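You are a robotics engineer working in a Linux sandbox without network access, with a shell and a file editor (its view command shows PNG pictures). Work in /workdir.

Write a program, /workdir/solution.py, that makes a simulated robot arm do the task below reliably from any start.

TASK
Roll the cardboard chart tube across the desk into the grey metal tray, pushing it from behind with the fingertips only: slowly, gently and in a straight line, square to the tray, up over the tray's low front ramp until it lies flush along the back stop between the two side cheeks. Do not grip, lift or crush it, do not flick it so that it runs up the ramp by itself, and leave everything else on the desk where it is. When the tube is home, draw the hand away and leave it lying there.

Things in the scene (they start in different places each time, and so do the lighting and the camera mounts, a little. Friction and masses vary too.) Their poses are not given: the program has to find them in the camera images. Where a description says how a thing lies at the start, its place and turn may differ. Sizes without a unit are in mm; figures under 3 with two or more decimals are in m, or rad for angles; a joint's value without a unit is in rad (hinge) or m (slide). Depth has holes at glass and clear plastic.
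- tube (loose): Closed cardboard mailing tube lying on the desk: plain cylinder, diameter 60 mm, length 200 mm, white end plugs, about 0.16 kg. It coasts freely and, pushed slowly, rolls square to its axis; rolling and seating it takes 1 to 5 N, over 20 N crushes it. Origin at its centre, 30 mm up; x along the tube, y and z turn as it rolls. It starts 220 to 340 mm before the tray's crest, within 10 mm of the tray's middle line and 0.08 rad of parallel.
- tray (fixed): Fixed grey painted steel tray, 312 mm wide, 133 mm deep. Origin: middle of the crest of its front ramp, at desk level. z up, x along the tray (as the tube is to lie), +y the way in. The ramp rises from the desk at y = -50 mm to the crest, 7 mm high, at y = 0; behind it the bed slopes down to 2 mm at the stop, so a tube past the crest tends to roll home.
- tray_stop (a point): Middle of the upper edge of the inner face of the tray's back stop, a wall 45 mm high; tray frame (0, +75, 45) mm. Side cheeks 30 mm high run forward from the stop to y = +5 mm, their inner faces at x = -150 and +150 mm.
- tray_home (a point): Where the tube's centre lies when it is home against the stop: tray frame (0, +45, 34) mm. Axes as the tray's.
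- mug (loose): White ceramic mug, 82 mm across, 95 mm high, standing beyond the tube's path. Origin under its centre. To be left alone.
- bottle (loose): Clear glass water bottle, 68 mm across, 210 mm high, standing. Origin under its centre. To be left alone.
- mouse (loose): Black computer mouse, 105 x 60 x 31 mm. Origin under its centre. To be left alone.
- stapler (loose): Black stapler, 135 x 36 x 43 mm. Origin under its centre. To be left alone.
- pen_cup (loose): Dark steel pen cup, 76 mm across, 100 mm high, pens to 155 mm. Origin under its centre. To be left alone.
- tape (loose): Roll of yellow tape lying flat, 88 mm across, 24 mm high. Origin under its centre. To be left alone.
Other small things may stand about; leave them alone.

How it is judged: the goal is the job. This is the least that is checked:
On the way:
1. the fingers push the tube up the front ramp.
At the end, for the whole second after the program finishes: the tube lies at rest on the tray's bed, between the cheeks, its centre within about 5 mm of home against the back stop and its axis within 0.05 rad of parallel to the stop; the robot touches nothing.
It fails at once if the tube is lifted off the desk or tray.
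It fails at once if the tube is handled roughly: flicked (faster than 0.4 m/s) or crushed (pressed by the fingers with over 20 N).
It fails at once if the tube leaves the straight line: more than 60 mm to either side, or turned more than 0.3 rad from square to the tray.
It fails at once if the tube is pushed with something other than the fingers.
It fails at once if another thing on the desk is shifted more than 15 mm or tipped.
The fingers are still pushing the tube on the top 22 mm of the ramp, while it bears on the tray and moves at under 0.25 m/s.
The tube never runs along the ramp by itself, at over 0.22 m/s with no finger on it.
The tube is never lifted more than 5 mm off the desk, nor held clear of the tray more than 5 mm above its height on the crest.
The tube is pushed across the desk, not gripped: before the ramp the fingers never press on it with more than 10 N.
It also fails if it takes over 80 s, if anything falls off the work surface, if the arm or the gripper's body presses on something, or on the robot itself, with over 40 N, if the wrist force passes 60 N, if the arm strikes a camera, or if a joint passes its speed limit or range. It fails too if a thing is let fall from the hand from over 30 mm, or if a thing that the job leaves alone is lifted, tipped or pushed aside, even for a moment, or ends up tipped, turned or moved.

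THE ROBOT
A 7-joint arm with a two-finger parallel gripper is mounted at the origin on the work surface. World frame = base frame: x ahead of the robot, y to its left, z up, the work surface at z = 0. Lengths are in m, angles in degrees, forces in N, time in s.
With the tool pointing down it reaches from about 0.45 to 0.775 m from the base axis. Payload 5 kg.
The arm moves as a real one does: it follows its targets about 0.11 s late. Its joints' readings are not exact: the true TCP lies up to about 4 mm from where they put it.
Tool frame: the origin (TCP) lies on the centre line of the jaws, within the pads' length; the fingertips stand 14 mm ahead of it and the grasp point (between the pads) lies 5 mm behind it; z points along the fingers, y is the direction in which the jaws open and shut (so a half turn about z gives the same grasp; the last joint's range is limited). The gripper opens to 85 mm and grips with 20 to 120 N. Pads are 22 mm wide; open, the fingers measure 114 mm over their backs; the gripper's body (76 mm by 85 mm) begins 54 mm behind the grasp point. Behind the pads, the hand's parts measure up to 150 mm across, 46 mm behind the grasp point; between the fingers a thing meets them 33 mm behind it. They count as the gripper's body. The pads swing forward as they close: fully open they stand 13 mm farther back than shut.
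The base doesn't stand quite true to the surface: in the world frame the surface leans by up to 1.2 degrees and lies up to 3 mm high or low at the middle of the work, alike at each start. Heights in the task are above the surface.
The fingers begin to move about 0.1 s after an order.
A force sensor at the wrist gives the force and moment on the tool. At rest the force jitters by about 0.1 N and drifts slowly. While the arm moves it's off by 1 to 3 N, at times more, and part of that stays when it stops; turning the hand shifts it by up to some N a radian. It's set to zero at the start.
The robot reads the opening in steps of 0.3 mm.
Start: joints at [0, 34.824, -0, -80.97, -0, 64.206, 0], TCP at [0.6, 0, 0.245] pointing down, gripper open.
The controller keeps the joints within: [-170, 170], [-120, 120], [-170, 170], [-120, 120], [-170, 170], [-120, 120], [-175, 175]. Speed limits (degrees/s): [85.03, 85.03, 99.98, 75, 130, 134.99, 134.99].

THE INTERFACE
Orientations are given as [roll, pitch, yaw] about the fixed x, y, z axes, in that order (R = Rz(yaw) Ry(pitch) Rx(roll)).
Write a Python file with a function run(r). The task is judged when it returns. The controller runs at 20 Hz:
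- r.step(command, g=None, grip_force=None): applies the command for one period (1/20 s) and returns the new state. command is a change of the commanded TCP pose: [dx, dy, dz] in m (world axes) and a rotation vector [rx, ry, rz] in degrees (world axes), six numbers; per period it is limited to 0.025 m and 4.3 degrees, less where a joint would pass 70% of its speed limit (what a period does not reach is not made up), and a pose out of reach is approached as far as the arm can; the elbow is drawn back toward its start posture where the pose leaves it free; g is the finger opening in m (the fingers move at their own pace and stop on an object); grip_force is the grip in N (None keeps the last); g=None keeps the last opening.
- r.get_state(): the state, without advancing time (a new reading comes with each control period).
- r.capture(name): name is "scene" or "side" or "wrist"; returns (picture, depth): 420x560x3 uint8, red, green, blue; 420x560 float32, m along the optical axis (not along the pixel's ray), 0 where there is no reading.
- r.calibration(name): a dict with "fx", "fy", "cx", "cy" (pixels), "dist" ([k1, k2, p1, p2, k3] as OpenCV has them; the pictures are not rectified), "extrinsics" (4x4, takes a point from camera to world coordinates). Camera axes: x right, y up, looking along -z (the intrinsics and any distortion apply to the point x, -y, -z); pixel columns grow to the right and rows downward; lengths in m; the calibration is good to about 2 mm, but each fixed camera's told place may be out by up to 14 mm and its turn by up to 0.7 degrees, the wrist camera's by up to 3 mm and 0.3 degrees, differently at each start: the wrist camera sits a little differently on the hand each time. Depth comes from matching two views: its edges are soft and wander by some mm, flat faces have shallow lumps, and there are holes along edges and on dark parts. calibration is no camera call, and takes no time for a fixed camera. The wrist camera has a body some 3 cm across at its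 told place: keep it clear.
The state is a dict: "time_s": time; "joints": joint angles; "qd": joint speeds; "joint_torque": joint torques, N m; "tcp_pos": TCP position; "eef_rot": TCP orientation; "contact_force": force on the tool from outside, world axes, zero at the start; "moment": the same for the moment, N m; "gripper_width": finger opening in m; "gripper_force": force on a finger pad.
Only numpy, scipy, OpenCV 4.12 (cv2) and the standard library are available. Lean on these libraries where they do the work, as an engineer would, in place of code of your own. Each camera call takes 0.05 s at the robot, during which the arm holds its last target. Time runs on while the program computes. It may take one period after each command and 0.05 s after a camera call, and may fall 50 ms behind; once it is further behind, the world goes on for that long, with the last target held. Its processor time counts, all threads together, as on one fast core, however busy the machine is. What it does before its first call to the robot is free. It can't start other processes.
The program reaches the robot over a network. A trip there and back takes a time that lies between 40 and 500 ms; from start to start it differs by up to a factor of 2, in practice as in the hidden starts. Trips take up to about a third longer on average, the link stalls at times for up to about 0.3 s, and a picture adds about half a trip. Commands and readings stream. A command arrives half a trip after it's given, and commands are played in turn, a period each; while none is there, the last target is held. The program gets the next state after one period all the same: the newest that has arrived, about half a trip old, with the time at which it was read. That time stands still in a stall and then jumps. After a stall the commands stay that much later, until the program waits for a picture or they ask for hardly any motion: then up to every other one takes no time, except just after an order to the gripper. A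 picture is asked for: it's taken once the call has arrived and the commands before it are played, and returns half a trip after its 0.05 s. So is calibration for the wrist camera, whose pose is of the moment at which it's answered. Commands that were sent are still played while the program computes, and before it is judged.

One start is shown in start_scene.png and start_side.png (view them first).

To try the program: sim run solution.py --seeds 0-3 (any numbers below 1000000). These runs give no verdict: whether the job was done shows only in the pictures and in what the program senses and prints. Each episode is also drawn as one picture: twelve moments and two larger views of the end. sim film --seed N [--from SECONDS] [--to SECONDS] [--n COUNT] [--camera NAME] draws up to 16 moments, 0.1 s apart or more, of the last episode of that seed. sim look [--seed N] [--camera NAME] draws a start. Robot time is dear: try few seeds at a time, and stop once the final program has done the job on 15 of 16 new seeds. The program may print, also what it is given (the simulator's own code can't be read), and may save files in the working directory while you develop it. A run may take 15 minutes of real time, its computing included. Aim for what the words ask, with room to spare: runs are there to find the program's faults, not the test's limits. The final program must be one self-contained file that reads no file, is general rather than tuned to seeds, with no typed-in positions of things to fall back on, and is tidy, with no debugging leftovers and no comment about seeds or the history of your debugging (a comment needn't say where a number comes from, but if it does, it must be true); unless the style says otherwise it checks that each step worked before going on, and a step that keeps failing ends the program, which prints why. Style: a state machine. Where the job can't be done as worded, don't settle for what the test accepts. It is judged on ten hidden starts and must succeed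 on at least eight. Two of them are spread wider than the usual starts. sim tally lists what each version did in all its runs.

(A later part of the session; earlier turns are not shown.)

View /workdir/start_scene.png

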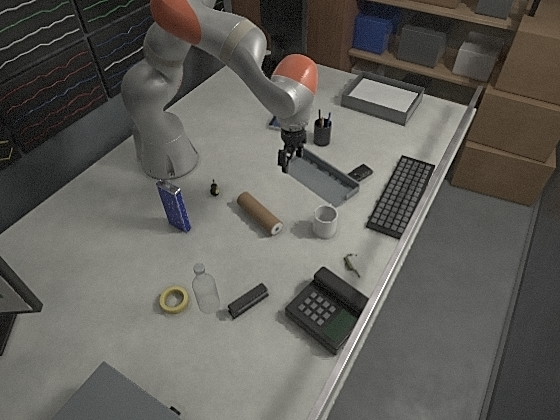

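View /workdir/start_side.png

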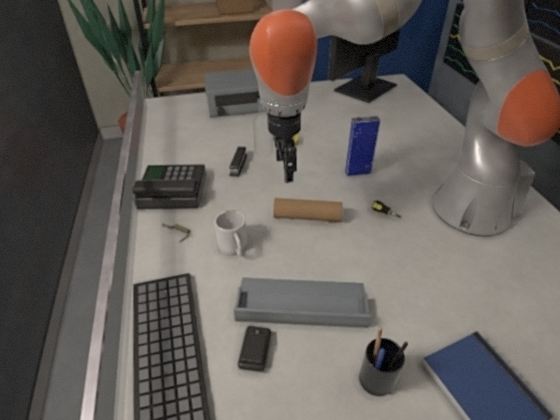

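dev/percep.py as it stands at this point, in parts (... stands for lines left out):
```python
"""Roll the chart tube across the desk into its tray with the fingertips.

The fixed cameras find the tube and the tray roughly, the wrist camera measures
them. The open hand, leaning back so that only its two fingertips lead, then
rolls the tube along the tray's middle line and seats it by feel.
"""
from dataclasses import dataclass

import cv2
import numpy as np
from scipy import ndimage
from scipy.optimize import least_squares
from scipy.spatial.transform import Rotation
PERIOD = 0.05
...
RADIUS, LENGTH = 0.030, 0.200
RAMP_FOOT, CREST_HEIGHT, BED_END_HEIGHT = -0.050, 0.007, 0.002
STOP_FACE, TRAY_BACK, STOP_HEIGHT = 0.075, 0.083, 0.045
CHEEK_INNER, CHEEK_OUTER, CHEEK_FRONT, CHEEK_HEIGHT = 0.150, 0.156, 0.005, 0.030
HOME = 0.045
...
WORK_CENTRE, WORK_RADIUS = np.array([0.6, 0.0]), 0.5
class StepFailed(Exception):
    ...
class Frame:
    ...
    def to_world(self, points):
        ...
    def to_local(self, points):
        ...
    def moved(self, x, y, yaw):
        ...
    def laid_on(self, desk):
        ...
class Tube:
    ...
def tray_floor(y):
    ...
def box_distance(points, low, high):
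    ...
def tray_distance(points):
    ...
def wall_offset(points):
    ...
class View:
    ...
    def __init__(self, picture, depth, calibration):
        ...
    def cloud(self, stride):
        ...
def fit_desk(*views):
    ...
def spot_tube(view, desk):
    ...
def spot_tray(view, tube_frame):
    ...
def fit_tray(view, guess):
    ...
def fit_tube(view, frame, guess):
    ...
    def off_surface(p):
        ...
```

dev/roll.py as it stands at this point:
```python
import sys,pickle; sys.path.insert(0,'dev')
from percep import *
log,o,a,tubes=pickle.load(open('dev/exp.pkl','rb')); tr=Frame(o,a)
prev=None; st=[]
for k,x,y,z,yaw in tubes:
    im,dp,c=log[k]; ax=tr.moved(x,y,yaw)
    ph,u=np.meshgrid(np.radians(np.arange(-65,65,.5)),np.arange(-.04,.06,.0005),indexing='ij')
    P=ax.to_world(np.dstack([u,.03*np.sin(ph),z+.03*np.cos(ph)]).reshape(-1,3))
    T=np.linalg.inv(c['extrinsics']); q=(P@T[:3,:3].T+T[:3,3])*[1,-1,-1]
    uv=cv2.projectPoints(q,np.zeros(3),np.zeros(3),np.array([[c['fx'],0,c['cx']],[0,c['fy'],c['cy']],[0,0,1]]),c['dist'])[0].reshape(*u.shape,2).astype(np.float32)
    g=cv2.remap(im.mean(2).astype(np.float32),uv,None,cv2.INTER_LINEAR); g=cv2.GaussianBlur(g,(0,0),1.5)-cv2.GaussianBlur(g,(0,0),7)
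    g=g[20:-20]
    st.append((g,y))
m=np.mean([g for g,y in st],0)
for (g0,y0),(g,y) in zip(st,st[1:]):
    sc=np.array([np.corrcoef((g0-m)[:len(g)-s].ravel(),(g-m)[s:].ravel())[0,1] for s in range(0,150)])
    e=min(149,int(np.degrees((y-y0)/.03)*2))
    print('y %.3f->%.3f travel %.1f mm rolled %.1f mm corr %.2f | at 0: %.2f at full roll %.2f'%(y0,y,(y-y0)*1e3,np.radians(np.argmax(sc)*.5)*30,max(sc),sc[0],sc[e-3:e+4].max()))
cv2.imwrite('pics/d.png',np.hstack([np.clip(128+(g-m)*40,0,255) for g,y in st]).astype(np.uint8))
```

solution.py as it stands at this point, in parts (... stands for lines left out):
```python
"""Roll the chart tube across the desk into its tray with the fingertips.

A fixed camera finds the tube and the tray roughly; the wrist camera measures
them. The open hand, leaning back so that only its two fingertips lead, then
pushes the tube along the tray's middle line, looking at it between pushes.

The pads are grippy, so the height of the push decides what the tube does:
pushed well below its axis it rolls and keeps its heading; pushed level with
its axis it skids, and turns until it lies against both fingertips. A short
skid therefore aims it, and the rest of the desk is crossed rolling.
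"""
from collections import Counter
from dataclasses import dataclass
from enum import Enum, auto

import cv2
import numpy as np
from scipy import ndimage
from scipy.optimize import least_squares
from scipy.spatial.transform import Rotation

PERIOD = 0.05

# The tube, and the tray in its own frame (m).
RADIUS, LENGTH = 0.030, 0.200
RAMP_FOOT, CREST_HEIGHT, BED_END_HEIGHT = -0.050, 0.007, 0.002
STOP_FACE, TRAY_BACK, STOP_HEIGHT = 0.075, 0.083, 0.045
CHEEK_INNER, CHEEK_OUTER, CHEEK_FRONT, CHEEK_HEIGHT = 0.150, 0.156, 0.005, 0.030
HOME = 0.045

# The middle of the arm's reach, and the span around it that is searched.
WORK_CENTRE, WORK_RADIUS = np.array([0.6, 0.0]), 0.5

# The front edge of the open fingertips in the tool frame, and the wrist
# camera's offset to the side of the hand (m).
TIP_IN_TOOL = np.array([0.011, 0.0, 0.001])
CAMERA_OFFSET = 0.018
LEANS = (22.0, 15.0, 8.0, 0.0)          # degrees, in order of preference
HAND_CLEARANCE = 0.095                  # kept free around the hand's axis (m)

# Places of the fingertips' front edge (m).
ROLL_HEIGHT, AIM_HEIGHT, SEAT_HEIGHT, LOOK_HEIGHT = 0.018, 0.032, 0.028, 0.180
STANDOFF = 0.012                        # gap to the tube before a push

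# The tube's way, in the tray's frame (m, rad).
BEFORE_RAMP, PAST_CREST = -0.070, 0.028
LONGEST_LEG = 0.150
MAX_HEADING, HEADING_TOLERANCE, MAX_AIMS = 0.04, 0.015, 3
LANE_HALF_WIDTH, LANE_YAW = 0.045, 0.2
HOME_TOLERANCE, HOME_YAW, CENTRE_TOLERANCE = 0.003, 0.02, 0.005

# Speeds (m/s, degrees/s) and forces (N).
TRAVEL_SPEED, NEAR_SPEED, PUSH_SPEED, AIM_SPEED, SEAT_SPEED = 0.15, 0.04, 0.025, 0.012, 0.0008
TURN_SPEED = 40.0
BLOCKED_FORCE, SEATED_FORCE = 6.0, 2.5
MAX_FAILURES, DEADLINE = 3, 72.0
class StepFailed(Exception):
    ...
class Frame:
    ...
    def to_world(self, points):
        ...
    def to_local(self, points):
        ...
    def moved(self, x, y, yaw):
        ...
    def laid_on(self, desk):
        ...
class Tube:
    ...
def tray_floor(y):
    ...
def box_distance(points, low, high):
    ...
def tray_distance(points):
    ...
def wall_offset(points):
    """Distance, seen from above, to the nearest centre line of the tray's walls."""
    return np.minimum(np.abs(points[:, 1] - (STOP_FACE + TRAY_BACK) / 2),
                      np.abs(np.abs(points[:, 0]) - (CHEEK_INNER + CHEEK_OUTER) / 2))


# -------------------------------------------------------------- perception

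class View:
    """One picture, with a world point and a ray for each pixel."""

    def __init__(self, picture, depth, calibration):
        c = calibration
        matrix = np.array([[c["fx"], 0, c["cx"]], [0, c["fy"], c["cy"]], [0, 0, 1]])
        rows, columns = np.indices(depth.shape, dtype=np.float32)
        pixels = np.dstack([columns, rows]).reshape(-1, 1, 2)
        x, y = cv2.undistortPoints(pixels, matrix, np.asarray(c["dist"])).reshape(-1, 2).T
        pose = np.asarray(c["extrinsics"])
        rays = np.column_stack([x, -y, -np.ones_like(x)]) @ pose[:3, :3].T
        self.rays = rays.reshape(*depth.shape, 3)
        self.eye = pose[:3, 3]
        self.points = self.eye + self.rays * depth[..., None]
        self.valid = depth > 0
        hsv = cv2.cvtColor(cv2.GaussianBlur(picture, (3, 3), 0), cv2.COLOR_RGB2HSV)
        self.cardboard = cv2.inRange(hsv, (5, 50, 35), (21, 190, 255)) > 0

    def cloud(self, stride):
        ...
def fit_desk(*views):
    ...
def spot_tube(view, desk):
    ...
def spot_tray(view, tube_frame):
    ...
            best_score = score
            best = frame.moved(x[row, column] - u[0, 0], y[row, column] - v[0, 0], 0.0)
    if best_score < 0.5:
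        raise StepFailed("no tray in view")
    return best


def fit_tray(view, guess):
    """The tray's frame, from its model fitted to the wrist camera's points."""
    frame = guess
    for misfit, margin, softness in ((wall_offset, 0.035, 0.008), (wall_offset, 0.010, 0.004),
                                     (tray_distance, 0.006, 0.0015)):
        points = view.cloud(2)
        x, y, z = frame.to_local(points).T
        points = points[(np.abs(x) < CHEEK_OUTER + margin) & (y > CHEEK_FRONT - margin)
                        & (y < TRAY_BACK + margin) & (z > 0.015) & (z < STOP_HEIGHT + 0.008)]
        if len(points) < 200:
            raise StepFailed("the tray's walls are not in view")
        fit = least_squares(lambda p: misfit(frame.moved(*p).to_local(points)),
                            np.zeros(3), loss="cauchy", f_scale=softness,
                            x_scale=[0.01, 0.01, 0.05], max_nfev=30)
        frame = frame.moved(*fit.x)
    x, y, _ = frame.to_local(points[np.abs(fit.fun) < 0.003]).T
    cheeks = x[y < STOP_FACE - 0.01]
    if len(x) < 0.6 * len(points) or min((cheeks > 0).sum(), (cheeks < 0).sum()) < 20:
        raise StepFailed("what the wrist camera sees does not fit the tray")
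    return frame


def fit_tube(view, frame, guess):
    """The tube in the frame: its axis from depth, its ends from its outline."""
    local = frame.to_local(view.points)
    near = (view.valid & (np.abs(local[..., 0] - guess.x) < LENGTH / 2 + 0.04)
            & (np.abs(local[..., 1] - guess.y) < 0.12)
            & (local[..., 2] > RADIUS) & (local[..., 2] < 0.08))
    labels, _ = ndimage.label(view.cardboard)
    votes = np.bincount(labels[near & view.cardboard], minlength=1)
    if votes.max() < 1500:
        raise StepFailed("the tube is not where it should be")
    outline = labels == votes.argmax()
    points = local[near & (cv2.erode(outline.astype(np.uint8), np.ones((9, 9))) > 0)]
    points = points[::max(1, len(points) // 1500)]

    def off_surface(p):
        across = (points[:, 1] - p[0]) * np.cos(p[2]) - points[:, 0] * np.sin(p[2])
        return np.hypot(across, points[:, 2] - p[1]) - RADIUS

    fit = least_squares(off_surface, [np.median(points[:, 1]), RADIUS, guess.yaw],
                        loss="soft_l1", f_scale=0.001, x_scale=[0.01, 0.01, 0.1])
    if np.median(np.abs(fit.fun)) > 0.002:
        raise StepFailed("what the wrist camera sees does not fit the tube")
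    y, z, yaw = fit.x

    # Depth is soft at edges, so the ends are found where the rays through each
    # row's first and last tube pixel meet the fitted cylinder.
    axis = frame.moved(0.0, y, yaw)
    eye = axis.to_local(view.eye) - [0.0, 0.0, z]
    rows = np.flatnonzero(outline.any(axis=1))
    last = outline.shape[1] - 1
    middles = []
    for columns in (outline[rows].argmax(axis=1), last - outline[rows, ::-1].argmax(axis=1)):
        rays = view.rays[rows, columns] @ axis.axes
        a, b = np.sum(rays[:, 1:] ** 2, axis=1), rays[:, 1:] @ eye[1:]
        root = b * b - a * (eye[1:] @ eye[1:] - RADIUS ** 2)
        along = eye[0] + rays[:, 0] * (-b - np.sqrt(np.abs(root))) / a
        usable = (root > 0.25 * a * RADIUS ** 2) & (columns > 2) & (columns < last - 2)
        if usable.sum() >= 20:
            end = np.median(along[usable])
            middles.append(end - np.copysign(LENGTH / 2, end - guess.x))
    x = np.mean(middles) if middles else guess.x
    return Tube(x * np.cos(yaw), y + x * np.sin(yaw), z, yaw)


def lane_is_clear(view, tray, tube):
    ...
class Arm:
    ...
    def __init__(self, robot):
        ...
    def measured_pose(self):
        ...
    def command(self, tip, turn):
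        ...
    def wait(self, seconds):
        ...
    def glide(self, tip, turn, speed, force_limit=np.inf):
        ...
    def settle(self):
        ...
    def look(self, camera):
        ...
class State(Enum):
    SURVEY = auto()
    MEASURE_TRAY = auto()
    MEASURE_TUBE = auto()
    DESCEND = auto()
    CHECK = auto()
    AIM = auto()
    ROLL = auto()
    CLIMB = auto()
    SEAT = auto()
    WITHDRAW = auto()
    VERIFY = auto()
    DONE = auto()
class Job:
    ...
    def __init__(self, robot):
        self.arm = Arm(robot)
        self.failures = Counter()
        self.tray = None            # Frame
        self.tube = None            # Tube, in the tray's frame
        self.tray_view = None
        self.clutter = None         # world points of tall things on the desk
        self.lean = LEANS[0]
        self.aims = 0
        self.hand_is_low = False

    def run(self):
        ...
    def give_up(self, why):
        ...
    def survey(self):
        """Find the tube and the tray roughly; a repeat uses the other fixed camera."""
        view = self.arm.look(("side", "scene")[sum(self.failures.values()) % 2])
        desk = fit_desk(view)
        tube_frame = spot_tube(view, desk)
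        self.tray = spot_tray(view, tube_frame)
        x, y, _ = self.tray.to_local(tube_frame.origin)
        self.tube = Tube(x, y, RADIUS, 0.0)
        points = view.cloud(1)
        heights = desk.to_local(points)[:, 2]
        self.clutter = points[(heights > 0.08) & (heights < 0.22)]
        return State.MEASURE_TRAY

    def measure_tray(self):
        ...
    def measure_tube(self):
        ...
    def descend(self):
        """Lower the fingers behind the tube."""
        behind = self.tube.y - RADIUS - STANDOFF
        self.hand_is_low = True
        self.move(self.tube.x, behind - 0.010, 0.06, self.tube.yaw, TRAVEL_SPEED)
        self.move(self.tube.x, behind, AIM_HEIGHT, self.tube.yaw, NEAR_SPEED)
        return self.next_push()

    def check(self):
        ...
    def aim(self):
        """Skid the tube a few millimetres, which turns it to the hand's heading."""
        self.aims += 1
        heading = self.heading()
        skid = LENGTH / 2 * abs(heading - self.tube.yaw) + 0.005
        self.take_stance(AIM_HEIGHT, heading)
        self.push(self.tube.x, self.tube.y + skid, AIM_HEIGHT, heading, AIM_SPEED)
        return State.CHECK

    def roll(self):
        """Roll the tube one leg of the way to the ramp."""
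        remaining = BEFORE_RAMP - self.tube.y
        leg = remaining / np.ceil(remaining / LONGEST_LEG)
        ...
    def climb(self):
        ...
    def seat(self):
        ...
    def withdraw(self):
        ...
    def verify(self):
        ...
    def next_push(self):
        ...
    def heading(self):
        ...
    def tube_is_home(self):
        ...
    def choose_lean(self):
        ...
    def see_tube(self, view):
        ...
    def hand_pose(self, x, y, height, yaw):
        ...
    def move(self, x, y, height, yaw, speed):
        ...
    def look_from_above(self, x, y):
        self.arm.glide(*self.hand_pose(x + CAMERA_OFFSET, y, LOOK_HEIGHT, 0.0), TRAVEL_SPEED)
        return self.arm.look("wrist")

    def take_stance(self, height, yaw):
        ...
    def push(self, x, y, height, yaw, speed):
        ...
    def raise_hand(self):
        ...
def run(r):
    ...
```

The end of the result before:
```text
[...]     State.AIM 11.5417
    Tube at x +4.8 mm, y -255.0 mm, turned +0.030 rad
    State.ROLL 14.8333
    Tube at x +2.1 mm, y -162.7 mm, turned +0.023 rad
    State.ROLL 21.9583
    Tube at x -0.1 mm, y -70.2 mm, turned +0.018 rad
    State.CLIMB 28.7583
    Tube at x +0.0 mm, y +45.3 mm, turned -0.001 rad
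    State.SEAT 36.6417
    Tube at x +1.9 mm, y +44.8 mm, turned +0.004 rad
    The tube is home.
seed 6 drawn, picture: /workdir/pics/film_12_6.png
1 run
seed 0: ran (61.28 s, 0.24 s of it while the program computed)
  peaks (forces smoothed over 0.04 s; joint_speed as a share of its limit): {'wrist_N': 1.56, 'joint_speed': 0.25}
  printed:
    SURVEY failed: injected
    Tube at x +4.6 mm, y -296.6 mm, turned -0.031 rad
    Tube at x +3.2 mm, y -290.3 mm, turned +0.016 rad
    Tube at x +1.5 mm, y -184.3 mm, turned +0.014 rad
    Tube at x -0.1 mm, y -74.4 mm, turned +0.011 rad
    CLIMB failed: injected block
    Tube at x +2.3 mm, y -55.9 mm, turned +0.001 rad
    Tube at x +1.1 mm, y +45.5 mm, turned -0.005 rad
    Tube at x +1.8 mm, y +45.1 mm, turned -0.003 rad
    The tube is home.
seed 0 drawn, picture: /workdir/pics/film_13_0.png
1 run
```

```bash
cd /workdir; sim run solution.py --seeds 100-107
```

```text
seed 100: ran (47.26 s, 0.23 s of it while the program computed)
  peaks (forces smoothed over 0.04 s; joint_speed as a share of its limit): {'wrist_N': 1.7, 'joint_speed': 0.25}
  printed:
    Tube at x +8.9 mm, y -268.6 mm, turned +0.067 rad
    Tube at x +8.2 mm, y -264.0 mm, turned +0.035 rad
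    Tube at x +4.8 mm, y -171.1 mm, turned +0.031 rad
    Tube at x +1.7 mm, y -74.2 mm, turned +0.030 rad
    Tube at x +2.6 mm, y +44.9 mm, turned -0.000 rad
    Tube at x +4.7 mm, y +44.8 mm, turned +0.001 rad
    The tube is home.
seed 101: ran (48.72 s, 0.31 s of it while the program computed)
  peaks (forces smoothed over 0.04 s; joint_speed as a share of its limit): {'wrist_N': 1.68, 'joint_speed': 0.25}
  printed:
    Tube at x +1.9 mm, y -292.1 mm, turned -0.063 rad
    Tube at x -1.3 mm, y -283.1 mm, turned +0.005 rad
    Tube at x -1.8 mm, y -180.4 mm, turned +0.002 rad
    Tube at x -2.1 mm, y -73.7 mm, turned -0.003 rad
    Tube at x +1.4 mm, y +45.2 mm, turned -0.001 rad
    Tube at x +2.9 mm, y +44.9 mm, turned -0.001 rad
    The tube is home.
seed 102: ran (41.44 s, 0.23 s of it while the program computed)
  peaks (forces smoothed over 0.04 s; joint_speed as a share of its limit): {'wrist_N': 1.71, 'joint_speed': 0.31}
  printed:
    Tube at x +1.4 mm, y -284.4 mm, turned +0.011 rad
    Tube at x +0.2 mm, y -178.8 mm, turned +0.006 rad
    Tube at x -0.5 mm, y -71.7 mm, turned +0.003 rad
    Tube at x +1.1 mm, y +44.8 mm, turned -0.000 rad
    Tube at x +2.6 mm, y +44.7 mm, turned +0.001 rad
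    The tube is home.
seed 103: ran (45.73 s, 0.23 s of it while the program computed)
  peaks (forces smoothed over 0.04 s; joint_speed as a share of its limit): {'wrist_N': 2.09, 'joint_speed': 0.31}
  printed:
    Tube at x +6.6 mm, y -327.0 mm, turned +0.028 rad
    Tube at x +3.0 mm, y -202.3 mm, turned +0.022 rad
    Tube at x +0.1 mm, y -73.8 mm, turned +0.018 rad
    Tube at x +1.8 mm, y +45.4 mm, turned +0.002 rad
    Tube at x +3.2 mm, y +45.1 mm, turned +0.002 rad
    The tube is home.
seed 104: ran (41.11 s, 0.21 s of it while the program computed)
  peaks (forces smoothed over 0.04 s; joint_speed as a share of its limit): {'wrist_N': 1.21, 'joint_speed': 0.3}
  printed:
    Tube at x -4.4 mm, y -249.0 mm, turned -0.016 rad
    Tube at x -4.2 mm, y -163.2 mm, turned -0.019 rad
    Tube at x -1.7 mm, y -73.4 mm, turned -0.023 rad
    Tube at x -0.1 mm, y +44.9 mm, turned +0.000 rad
    Tube at x +2.0 mm, y +44.9 mm, turned +0.000 rad
    The tube is home.
seed 105: ran (49.68 s, 0.22 s of it while the program computed)
  peaks (forces smoothed over 0.04 s; joint_speed as a share of its limit): {'wrist_N': 2.22, 'joint_speed': 0.3}
  printed:
    Tube at x -5.9 mm, y -314.9 mm, turned +0.005 rad
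    Tube at x -5.9 mm, y -308.6 mm, turned -0.017 rad
    Tube at x -3.9 mm, y -191.5 mm, turned -0.016 rad
    Tube at x -1.9 mm, y -72.2 mm, turned -0.018 rad
    Tube at x +1.5 mm, y +44.9 mm, turned -0.001 rad
    Tube at x +2.8 mm, y +44.9 mm, turned -0.003 rad
    The tube is home.
seed 106: ran (41.13 s, 0.28 s of it while the program computed)
  peaks (forces smoothed over 0.04 s; joint_speed as a share of its limit): {'wrist_N': 1.34, 'joint_speed': 0.29}
  printed:
    Tube at x +6.3 mm, y -307.3 mm, turned +0.028 rad
    Tube at x +3.0 mm, y -190.6 mm, turned +0.028 rad
    Tube at x -0.4 mm, y -71.8 mm, turned +0.023 rad
    Tube at x +1.2 mm, y +45.0 mm, turned +0.000 rad
    Tube at x +2.2 mm, y +44.8 mm, turned +0.002 rad
    The tube is home.
seed 107: ran (47.34 s, 0.22 s of it while the program computed)
  peaks (forces smoothed over 0.04 s; joint_speed as a share of its limit): {'wrist_N': 2.69, 'joint_speed': 0.33}
  printed:
    Tube at x -9.8 mm, y -322.5 mm, turned -0.050 rad
    Tube at x -11.8 mm, y -317.3 mm, turned -0.029 rad
    Tube at x -7.0 mm, y -195.4 mm, turned -0.034 rad
    Tube at x -1.4 mm, y -71.7 mm, turned -0.037 rad
    Tube at x -0.1 mm, y +45.2 mm, turned -0.000 rad
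    Tube at x +1.8 mm, y +45.4 mm, turned -0.001 rad
    The tube is home.
seed 100 drawn, picture: /workdir/pics/film_21_100.png
seed 101 drawn, picture: /workdir/pics/film_21_101.png
seed 102 drawn, picture: /workdir/pics/film_21_102.png
seed 103 drawn, picture: /workdir/pics/film_21_103.png
seed 104 drawn, picture: /workdir/pics/film_21_104.png
seed 105 drawn, picture: /workdir/pics/film_21_105.png
seed 106 drawn, picture: /workdir/pics/film_21_106.png
seed 107 drawn, picture: /workdir/pics/film_21_107.png
8 run
```

```bash
cd /workdir; python3 - <<'E'
s=open('solution.py').read()
s=s.replace("x + CAMERA_OFFSET","x - CAMERA_OFFSET")
s=s.replace("RADIUS, LENGTH = 0.030, 0.200\n","RADIUS, LENGTH = 0.030, 0.200\nBROWN_LENGTH = 0.198                    # what shows between the white plugs\n")
s=s.replace("np.copysign(LENGTH / 2,","np.copysign(BROWN_LENGTH / 2,")
open('solution.py','w').write(s)
E
sim run solution.py --seeds 200-207 | grep -v drawn
```

```text
seed 200: ran (46.18 s, 0.22 s of it while the program computed)
  peaks (forces smoothed over 0.04 s; joint_speed as a share of its limit): {'wrist_N': 2.49, 'joint_speed': 0.31}
  printed:
    Tube at x -1.9 mm, y -273.4 mm, turned -0.019 rad
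    Tube at x +0.6 mm, y -173.1 mm, turned -0.014 rad
    Tube at x +0.2 mm, y -167.0 mm, turned +0.007 rad
    Tube at x -0.5 mm, y -72.0 mm, turned +0.006 rad
    Tube at x +1.1 mm, y +45.0 mm, turned +0.000 rad
    Tube at x +1.5 mm, y +45.1 mm, turned +0.000 rad
    The tube is home.
seed 201: ran (45.0 s, 0.23 s of it while the program computed)
  peaks (forces smoothed over 0.04 s; joint_speed as a share of its limit): {'wrist_N': 2.49, 'joint_speed': 0.3}
  printed:
    Tube at x +9.8 mm, y -328.0 mm, turned -0.032 rad
    Tube at x +8.4 mm, y -317.9 mm, turned +0.028 rad
    Tube at x +5.0 mm, y -196.7 mm, turned +0.027 rad
    Tube at x +1.5 mm, y -72.8 mm, turned +0.025 rad
    Tube at x +2.2 mm, y +45.1 mm, turned +0.001 rad
    Tube at x +2.1 mm, y +45.0 mm, turned +0.000 rad
    The tube is home.
seed 202: ran (53.54 s, 0.25 s of it while the program computed)
  peaks (forces smoothed over 0.04 s; joint_speed as a share of its limit): {'wrist_N': 1.39, 'joint_speed': 0.28}
  printed:
    Tube at x -5.4 mm, y -287.3 mm, turned +0.055 rad
    Tube at x -5.7 mm, y -273.6 mm, turned +0.055 rad
    Tube at x -6.4 mm, y -259.8 mm, turned +0.056 rad
    Tube at x -7.1 mm, y -245.1 mm, turned +0.055 rad
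    The room behind the tube allows a lean of 15 degrees.
    Tube at x -11.9 mm, y -158.4 mm, turned +0.051 rad
    Tube at x -16.4 mm, y -70.7 mm, turned +0.046 rad
    Tube at x -6.6 mm, y +44.3 mm, turned +0.003 rad
    Tube at x -6.9 mm, y +44.5 mm, turned +0.002 rad
    The tube lies against the stop, but -7 mm off centre.
seed 203: ran (46.42 s, 0.25 s of it while the program computed)
  peaks (forces smoothed over 0.04 s; joint_speed as a share of its limit): {'wrist_N': 2.11, 'joint_speed': 0.3}
  printed:
    Tube at x -5.2 mm, y -236.2 mm, turned -0.008 rad
    Tube at x -4.3 mm, y -230.7 mm, turned -0.025 rad
    Tube at x -2.3 mm, y -153.5 mm, turned -0.021 rad
    Tube at x -0.3 mm, y -73.2 mm, turned -0.019 rad
    Tube at x +0.4 mm, y +44.5 mm, turned +0.000 rad
    Tube at x +0.1 mm, y +44.9 mm, turned +0.001 rad
    The tube is home.
seed 204: ran (44.47 s, 0.21 s of it while the program computed)
  peaks (forces smoothed over 0.04 s; joint_speed as a share of its limit): {'wrist_N': 1.21, 'joint_speed': 0.24}
  printed:
    Tube at x +4.2 mm, y -325.3 mm, turned +0.016 rad
    Tube at x +2.1 mm, y -200.6 mm, turned +0.015 rad
    Tube at x +0.1 mm, y -73.2 mm, turned +0.014 rad
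    Tube at x +3.1 mm, y +45.3 mm, turned -0.003 rad
    Tube at x +3.3 mm, y +44.9 mm, turned -0.001 rad
    The tube is home.
seed 205: ran (47.18 s, 0.22 s of it while the program computed)
  peaks (forces smoothed over 0.04 s; joint_speed as a share of its limit): {'wrist_N': 3.27, 'joint_speed': 0.34}
  printed:
    SURVEY failed: no tube in view
    Tube at x -2.3 mm, y -322.9 mm, turned -0.063 rad
    Tube at x -4.1 mm, y -313.5 mm, turned -0.012 rad
    Tube at x -3.5 mm, y -191.6 mm, turned -0.017 rad
    Tube at x -1.5 mm, y -69.9 mm, turned -0.023 rad
    Tube at x -0.6 mm, y +45.4 mm, turned -0.000 rad
    Tube at x -0.0 mm, y +45.3 mm, turned +0.002 rad
    The tube is home.
seed 206: ran (47.31 s, 0.27 s of it while the program computed)
  peaks (forces smoothed over 0.04 s; joint_speed as a share of its limit): {'wrist_N': 1.76, 'joint_speed': 0.35}
  printed:
    SURVEY failed: no tube in view
    Tube at x +4.7 mm, y -309.9 mm, turned +0.034 rad
    Tube at x +5.4 mm, y -303.2 mm, turned +0.021 rad
    Tube at x +3.0 mm, y -187.8 mm, turned +0.023 rad
    Tube at x +0.3 mm, y -71.1 mm, turned +0.022 rad
    Tube at x +1.6 mm, y +44.9 mm, turned +0.000 rad
    Tube at x +2.3 mm, y +44.9 mm, turned -0.004 rad
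    The tube is home.
seed 207: ran (44.34 s, 0.27 s of it while the program computed)
  peaks (forces smoothed over 0.04 s; joint_speed as a share of its limit): {'wrist_N': 2.31, 'joint_speed': 0.43}
  printed:
    The room behind the tube allows a lean of 0 degrees.
    Tube at x +6.1 mm, y -282.7 mm, turned -0.034 rad
    Tube at x +5.1 mm, y -270.2 mm, turned +0.019 rad
    Tube at x +3.3 mm, y -167.8 mm, turned +0.017 rad
    The room behind the tube allows a lean of 22 degrees.
    Tube at x +0.2 mm, y -70.4 mm, turned +0.020 rad
    Tube at x +1.1 mm, y +44.7 mm, turned +0.003 rad
    Tube at x +0.5 mm, y +45.0 mm, turned +0.003 rad
    The tube is home.
8 run
```

```bash
cd /workdir; cat > dev/grab2.py <<'E'
import pickle,os
def run(r):
    d={n:(*r.capture(n),r.calibration(n)) for n in ('side','scene')}
    k=len([f for f in os.listdir('/workdir/dev') if f.startswith('h') and f.endswith('pkl')])
    pickle.dump(d,open('/workdir/dev/h%d.pkl'%k,'wb'))
E
for s in 202 205 206 207; do sim run dev/grab2.py --seeds $s >/dev/null; done
cat > dev/t2.py <<'E'
import sys,pickle; sys.path.insert(0,'.')
from solution import *
out=[]
for g in range(4):
    d=pickle.load(open(f'dev/h{g}.pkl','rb')); v=View(*d['side']); desk=fit_desk(v); im=d['side'][0][...,::-1].copy(); im2=im.copy()
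    L=desk.to_local(v.points); print(g,desk.origin,desk.axes[:,2])
    im2[v.cardboard]=(0,255,0); im2[v.cardboard&v.valid&(L[...,2]>.02)&(L[...,2]<.08)]=(255,0,0)
    try: tb=spot_tube(v,desk); tr=spot_tray(v,tb)
    except StepFailed as e:
        print(e); v2=View(*d['scene']); tb=spot_tube(v2,fit_desk(v2)); tr=spot_tray(v2,tb)
    print(tb.origin,tr.origin,tr.axes[:,0])
    t=tr.to_local(tb.origin); P=tr.to_local(v.points)-[t[0],t[1]-.06,.018]
    for lean in LEANS:
        u=np.array([0,-np.sin(np.radians(lean)),np.cos(np.radians(lean))]); D=np.linalg.norm(np.cross(P,u),axis=-1)
        m=v.valid&(L[...,2]>.08)&(L[...,2]<.22)&(P[...,1]<0); print(lean,np.sort(D[m])[19].round(3),(m&(D<.095)).sum())
        if lean==22: im2[m&(D<.095)]=(0,0,255)
    out.append(np.vstack([im,im2]))
cv2.imwrite('pics/d.png',np.hstack(out))
E
python3 dev/t2.py
```

View /workdir/pics/d.png

```text
0 [ 0.          0.         -0.00330074] [-0.00429091 -0.01295685  0.99990685]
[ 0.57814366 -0.0834891  -0.0019016 ] [0.56800709 0.19134698 0.00161624] [0.99847634 0.05495475 0.00499688]
22.0 0.265 1
15.0 0.268 1
8.0 0.272 1
0.0 0.277 1
1 [ 0.          0.         -0.01206444] [-0.00940677 -0.01065567  0.99989898]
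no tube in view
[ 0.53179957 -0.29116875  0.01070426] [0.59205249 0.03326812 0.01391399] [ 0.98318948 -0.18256408 -0.00296629]
22.0 0.18 2
15.0 0.194 2
8.0 0.209 1
0.0 0.224 1
2 [0.         0.         0.00815102] [-0.00558469 -0.00200234  0.9999824 ]
no tube in view
[ 0.51020961 -0.27176567 -0.00929148] [ 0.49062699  0.04265877 -0.0073434 ] [0.99888224 0.04624865 0.0097639 ]
22.0 0.298 11
15.0 0.331 4
8.0 0.349 4
0.0 0.366 4
3 [ 0.          0.         -0.00810696] [-0.00561484 -0.00618851  0.99996509]
[ 0.58289395 -0.14023747 -0.00570188] [ 0.565904    0.12940835 -0.00412852] [0.99964873 0.02586686 0.00577315]
22.0 0.243 8
15.0 0.253 8
8.0 0.254 5
0.0 0.256 4
```

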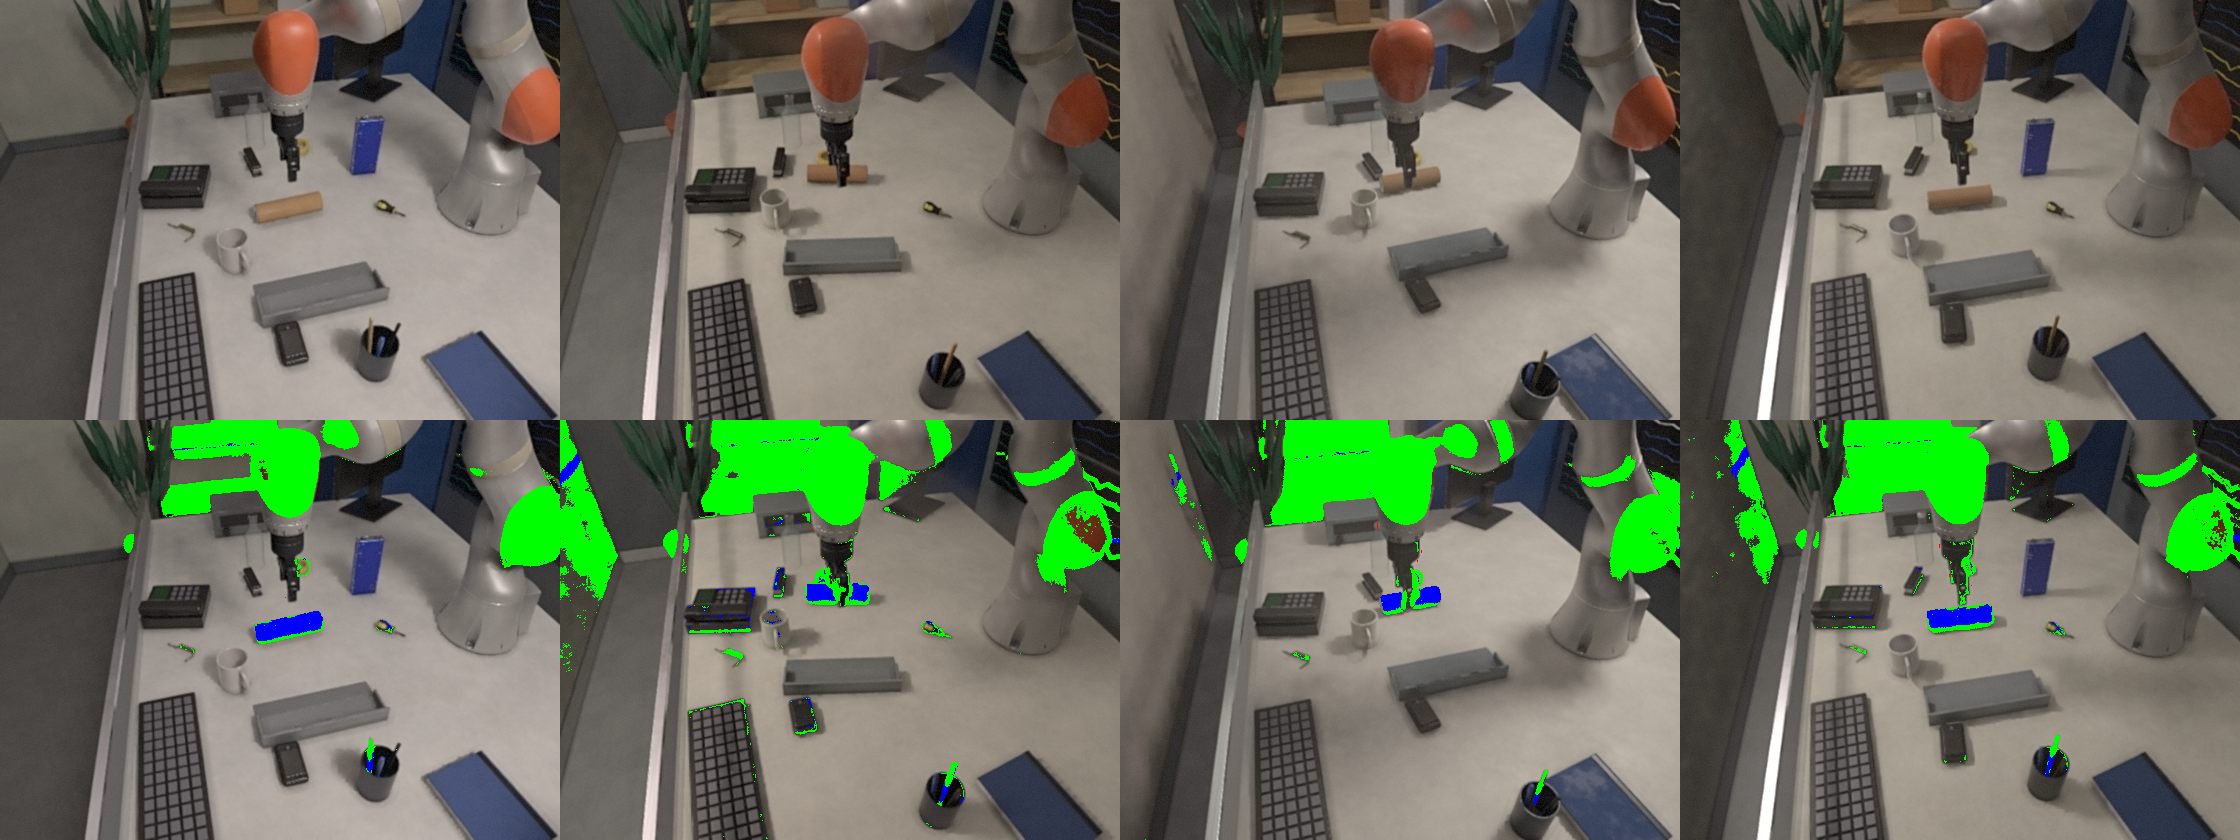

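```bash
cd /workdir; python3 - <<'E'
s=open('solution.py').read()
def rep(a,b):
    global s
    assert s.count(a)==1,a
    s=s.replace(a,b)
rep('''        hsv = cv2.cvtColor(cv2.GaussianBlur(picture, (3, 3), 0), cv2.COLOR_RGB2HSV)
        self.cardboard = cv2.inRange(hsv, (5, 50, 35), (21, 190, 255)) > 0
''','''        self.cardboard = cardboard_mask(picture, self.valid & (np.abs(self.points[..., 2]) < 0.03))
''')
rep('''class View:''','''def cardboard_mask(picture, ground):
    """The brown pixels, once the grey ground has shown the colour of the light."""
    light = np.median(picture[ground][::10], axis=0) + 1.0 if ground.any() else np.ones(3)
    balanced = cv2.transform(cv2.GaussianBlur(picture, (3, 3), 0), np.diag(light.min() / light))
    return cv2.inRange(cv2.cvtColor(balanced, cv2.COLOR_RGB2HSV), (5, 42, 35), (21, 190, 255)) > 0


class View:''')
rep('''def fit_tray(view, guess):''','''def spot_clutter(view, desk):
    """World points on tall things. A large hole in the depth is taken for the glass bottle."""
    local = desk.to_local(view.points)
    tall = view.valid & (local[..., 2] > 0.07) & (local[..., 2] < 0.22)
    clutter = [local[ndimage.binary_erosion(tall, iterations=2)]]
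    eye = desk.to_local(view.eye)
    turn, height = np.mgrid[0:2 * np.pi:60j, 0.07:BOTTLE_HEIGHT:30j].reshape(2, -1)
    bottle = np.column_stack([BOTTLE_RADIUS * np.cos(turn), BOTTLE_RADIUS * np.sin(turn), height])
    holes, count = ndimage.label(ndimage.binary_opening(~view.valid, np.ones((11, 11))))
    for label in range(1, count + 1):
        rays = view.rays[holes == label] @ desk.axes
        rays = rays[rays[:, 2] < -0.1]
        if len(rays) < 300:
            continue
        outward = rays[:, :2] * eye[2] / -rays[:, 2:]
        reach = np.linalg.norm(outward, axis=1)
        foot = outward[reach < reach.min() + 0.02].mean(axis=0)
        centre = eye[:2] + foot * (reach.min() + BOTTLE_RADIUS) / np.linalg.norm(foot)
        clutter.append(bottle + [*centre, 0.0])
    return desk.to_world(np.vstack(clutter))


def first_find(spot, *attempts):
    """The result of the first of the attempts (argument lists) in which spot succeeds."""
    for arguments in attempts[:-1]:
        with suppress(StepFailed):
            return spot(*arguments)
    return spot(*attempts[-1])


def fit_tray(view, guess):''')
rep("from dataclasses","from contextlib import suppress\nfrom dataclasses")
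rep("HOME = 0.045\n","HOME = 0.045\nBOTTLE_RADIUS, BOTTLE_HEIGHT = 0.034, 0.210\n")
a=s.index('        """Find the tube and the tray roughly; a rep'); b=s.index("        return State.MEASURE_TRAY")
s=s[:a]+'''        """Find the tube and the tray roughly. The hand may hide either from one camera."""
        views = [self.arm.look(camera) for camera in ("side", "scene")]
        if self.failures[State.MEASURE_TRAY] % 2:
            views.reverse()
        sights = [(view, fit_desk(view)) for view in views]
        tube_frame = first_find(spot_tube, *sights)
        self.tray = first_find(spot_tray, *[(view, tube_frame.laid_on(desk)) for view, desk in sights])
        x, y, _ = self.tray.to_local(tube_frame.origin)
        self.tube = Tube(x, y, 0.0)
        self.clutter = np.vstack([spot_clutter(*sight) for sight in sights])
'''+s[b:]
rep("    y: float\n    z: float\n","    y: float\n")
rep("y + x * np.sin(yaw), z, yaw)","y + x * np.sin(yaw), yaw)")
rep("A fixed camera finds the tube","The fixed cameras find the tube")
rep("keeps its heading; pushed level with\nits axis it skids","keeps its heading; pushed just above\nits axis it skids")
rep("ROLL_HEIGHT, AIM_HEIGHT, SEAT_HEIGHT, LOOK_HEIGHT = 0.018, 0.032, 0.028, 0.180\n","ROLL_HEIGHT, SEAT_HEIGHT, LOOK_HEIGHT = 0.018, 0.028, 0.180\nAIM_HEIGHTS = (0.034, 0.038, 0.042)     # the less the pads grip, the higher the push must be\n")
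rep("0.04, 0.015, 3","0.04, 0.015, 4")
rep("        self.aims = 0\n","        self.aims = 0\n        self.aim_level = 0          # index into AIM_HEIGHTS\n")
rep("behind, AIM_HEIGHT,","behind, AIM_HEIGHTS[0],")
a=s.index("        self.aims += 1"); b=s.index("    def roll(")
s=s[:a]+'''        self.aims += 1
        heading, height = self.heading(), AIM_HEIGHTS[self.aim_level]
        error = abs(heading - self.tube.yaw)
        self.take_stance(height, heading)
        self.push(self.tube.x, self.tube.y + LENGTH / 2 * error + 0.005, height, heading, AIM_SPEED)
        self.see_tube(self.arm.look("wrist"))
        if abs(heading - self.tube.yaw) > 0.7 * error:
            self.aim_level = min(self.aim_level + 1, len(AIM_HEIGHTS) - 1)
        return self.next_push()

'''+s[b:]
open('solution.py','w').write(s)
E
cat > dev/t3.py <<'E'
import sys,pickle,time; sys.path.insert(0,'.')
from solution import *
out=[]
for g in 'h0 h1 h2 h3 g0 g1 g2'.split():
    d=pickle.load(open(f'dev/{g}.pkl','rb')); print(g)
    class A:
        def look(s,n): return View(*d[n])
    j=Job.__new__(Job); j.arm=A(); j.failures=Counter(); j.lean=22; t0=time.process_time(); j.survey(); print(' ',j.tray.origin.round(3),j.tube,time.process_time()-t0); j.choose_lean()
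    P=j.tray.to_local(j.clutter)-[j.tube.x,j.tube.y-.06,.018]; P=P[P[:,1]<0]
    print('  clear',[np.sort(np.linalg.norm(np.cross(P,[0,-np.sin(l),np.cos(l)]),axis=1))[[0,19]].round(3) for l in np.radians([22,0])])
    col=[]
    for n in ('side','scene'):
        v=View(*d[n]); desk=fit_desk(v); C=spot_clutter(v,desk); c=d[n][2]; im=d[n][0][...,::-1].copy()
        try: print('  ',n,spot_tube(v,desk).origin.round(3))
        except StepFailed as e: print('  ',n,e)
        im[v.cardboard]=(0,255,0)
        T=np.linalg.inv(c['extrinsics']); q=(C@T[:3,:3].T+T[:3,3])*[1,-1,-1]
        uv=cv2.projectPoints(q,np.zeros(3),np.zeros(3),np.array([[c['fx'],0,c['cx']],[0,c['fy'],c['cy']],[0,0,1]]),c['dist'])[0][:,0].round().astype(int)
        uv=uv[(uv>=0).all(1)&(uv<[560,420]).all(1)]; im[uv[:,1],uv[:,0],2]=255; col.append(im)
    out.append(np.vstack(col))
log=pickle.load(open('dev/exp.pkl','rb'))[0]; w=[]
for k in (2,3,9,-1):
    im=log[k][0][...,::-1].copy(); m=View(*log[k]).cardboard; im[m^ndimage.binary_erosion(m)]=(0,255,0); w.append(im)
cv2.imwrite('pics/d.png',np.vstack([np.hstack(out[:4]),np.hstack(w)]))
E
python3 dev/t3.py
```

View /workdir/pics/d.png

```text
h0
  [0.569 0.191 0.002] Tube(x=np.float64(-0.005000000000000015), y=np.float64(-0.27500000000000024), yaw=0.0) 0.9006064430000003
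  clear [array([0.246, 0.25 ]), array([0.265, 0.275])]
   side [ 0.578 -0.084 -0.002]
   scene [ 0.578 -0.121 -0.02 ]
h1
  [ 0.603  0.037 -0.006] Tube(x=np.float64(-0.00999999999999984), y=np.float64(-0.3350000000000002), yaw=0.0) 0.8137592150000001
  clear [array([0.131, 0.134]), array([0.186, 0.186])]
   side no tube in view
   scene [ 0.531 -0.291  0.011]
h2
  [0.491 0.038 0.011] Tube(x=np.float64(0.005000000000000045), y=np.float64(-0.3100000000000002), yaw=0.0) 0.7754200989999998
The room behind the tube allows a lean of 8 degrees.
  clear [array([0.068, 0.073]), array([0.138, 0.138])]
   side no tube in view
   scene [ 0.51  -0.272 -0.009]
h3
  [ 0.568  0.13  -0.004] Tube(x=np.float64(0.0049999999999997945), y=np.float64(-0.2700000000000002), yaw=0.0) 0.7317989850000002
  clear [array([0.221, 0.225]), array([0.254, 0.258])]
   side [ 0.582 -0.14  -0.006]
   scene [ 0.575 -0.166 -0.001]
g0
  [ 0.564  0.245 -0.006] Tube(x=np.float64(0.015000000000000025), y=np.float64(-0.2850000000000001), yaw=0.0) 0.7118461240000009
  clear [array([0.222, 0.229]), array([0.241, 0.25 ])]
   side [ 0.615 -0.036 -0.009]
   scene [ 0.625 -0.053  0.021]
g1
  [ 0.535  0.213 -0.007] Tube(x=np.float64(0.020000000000000098), y=np.float64(-0.28000000000000025), yaw=0.0) 0.7265569789999997
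  clear [array([0.229, 0.233]), array([0.262, 0.272])]
   side [ 0.594 -0.062 -0.008]
   scene [ 0.599 -0.067 -0.004]
g2
  [ 0.555  0.235 -0.007] Tube(x=np.float64(0.005000000000000061), y=np.float64(-0.24000000000000005), yaw=0.0) 0.7476210979999998
  clear [array([0.168, 0.176]), array([0.234, 0.239])]
   side [ 0.505  0.    -0.01 ]
   scene [ 0.482 -0.007  0.   ]
```

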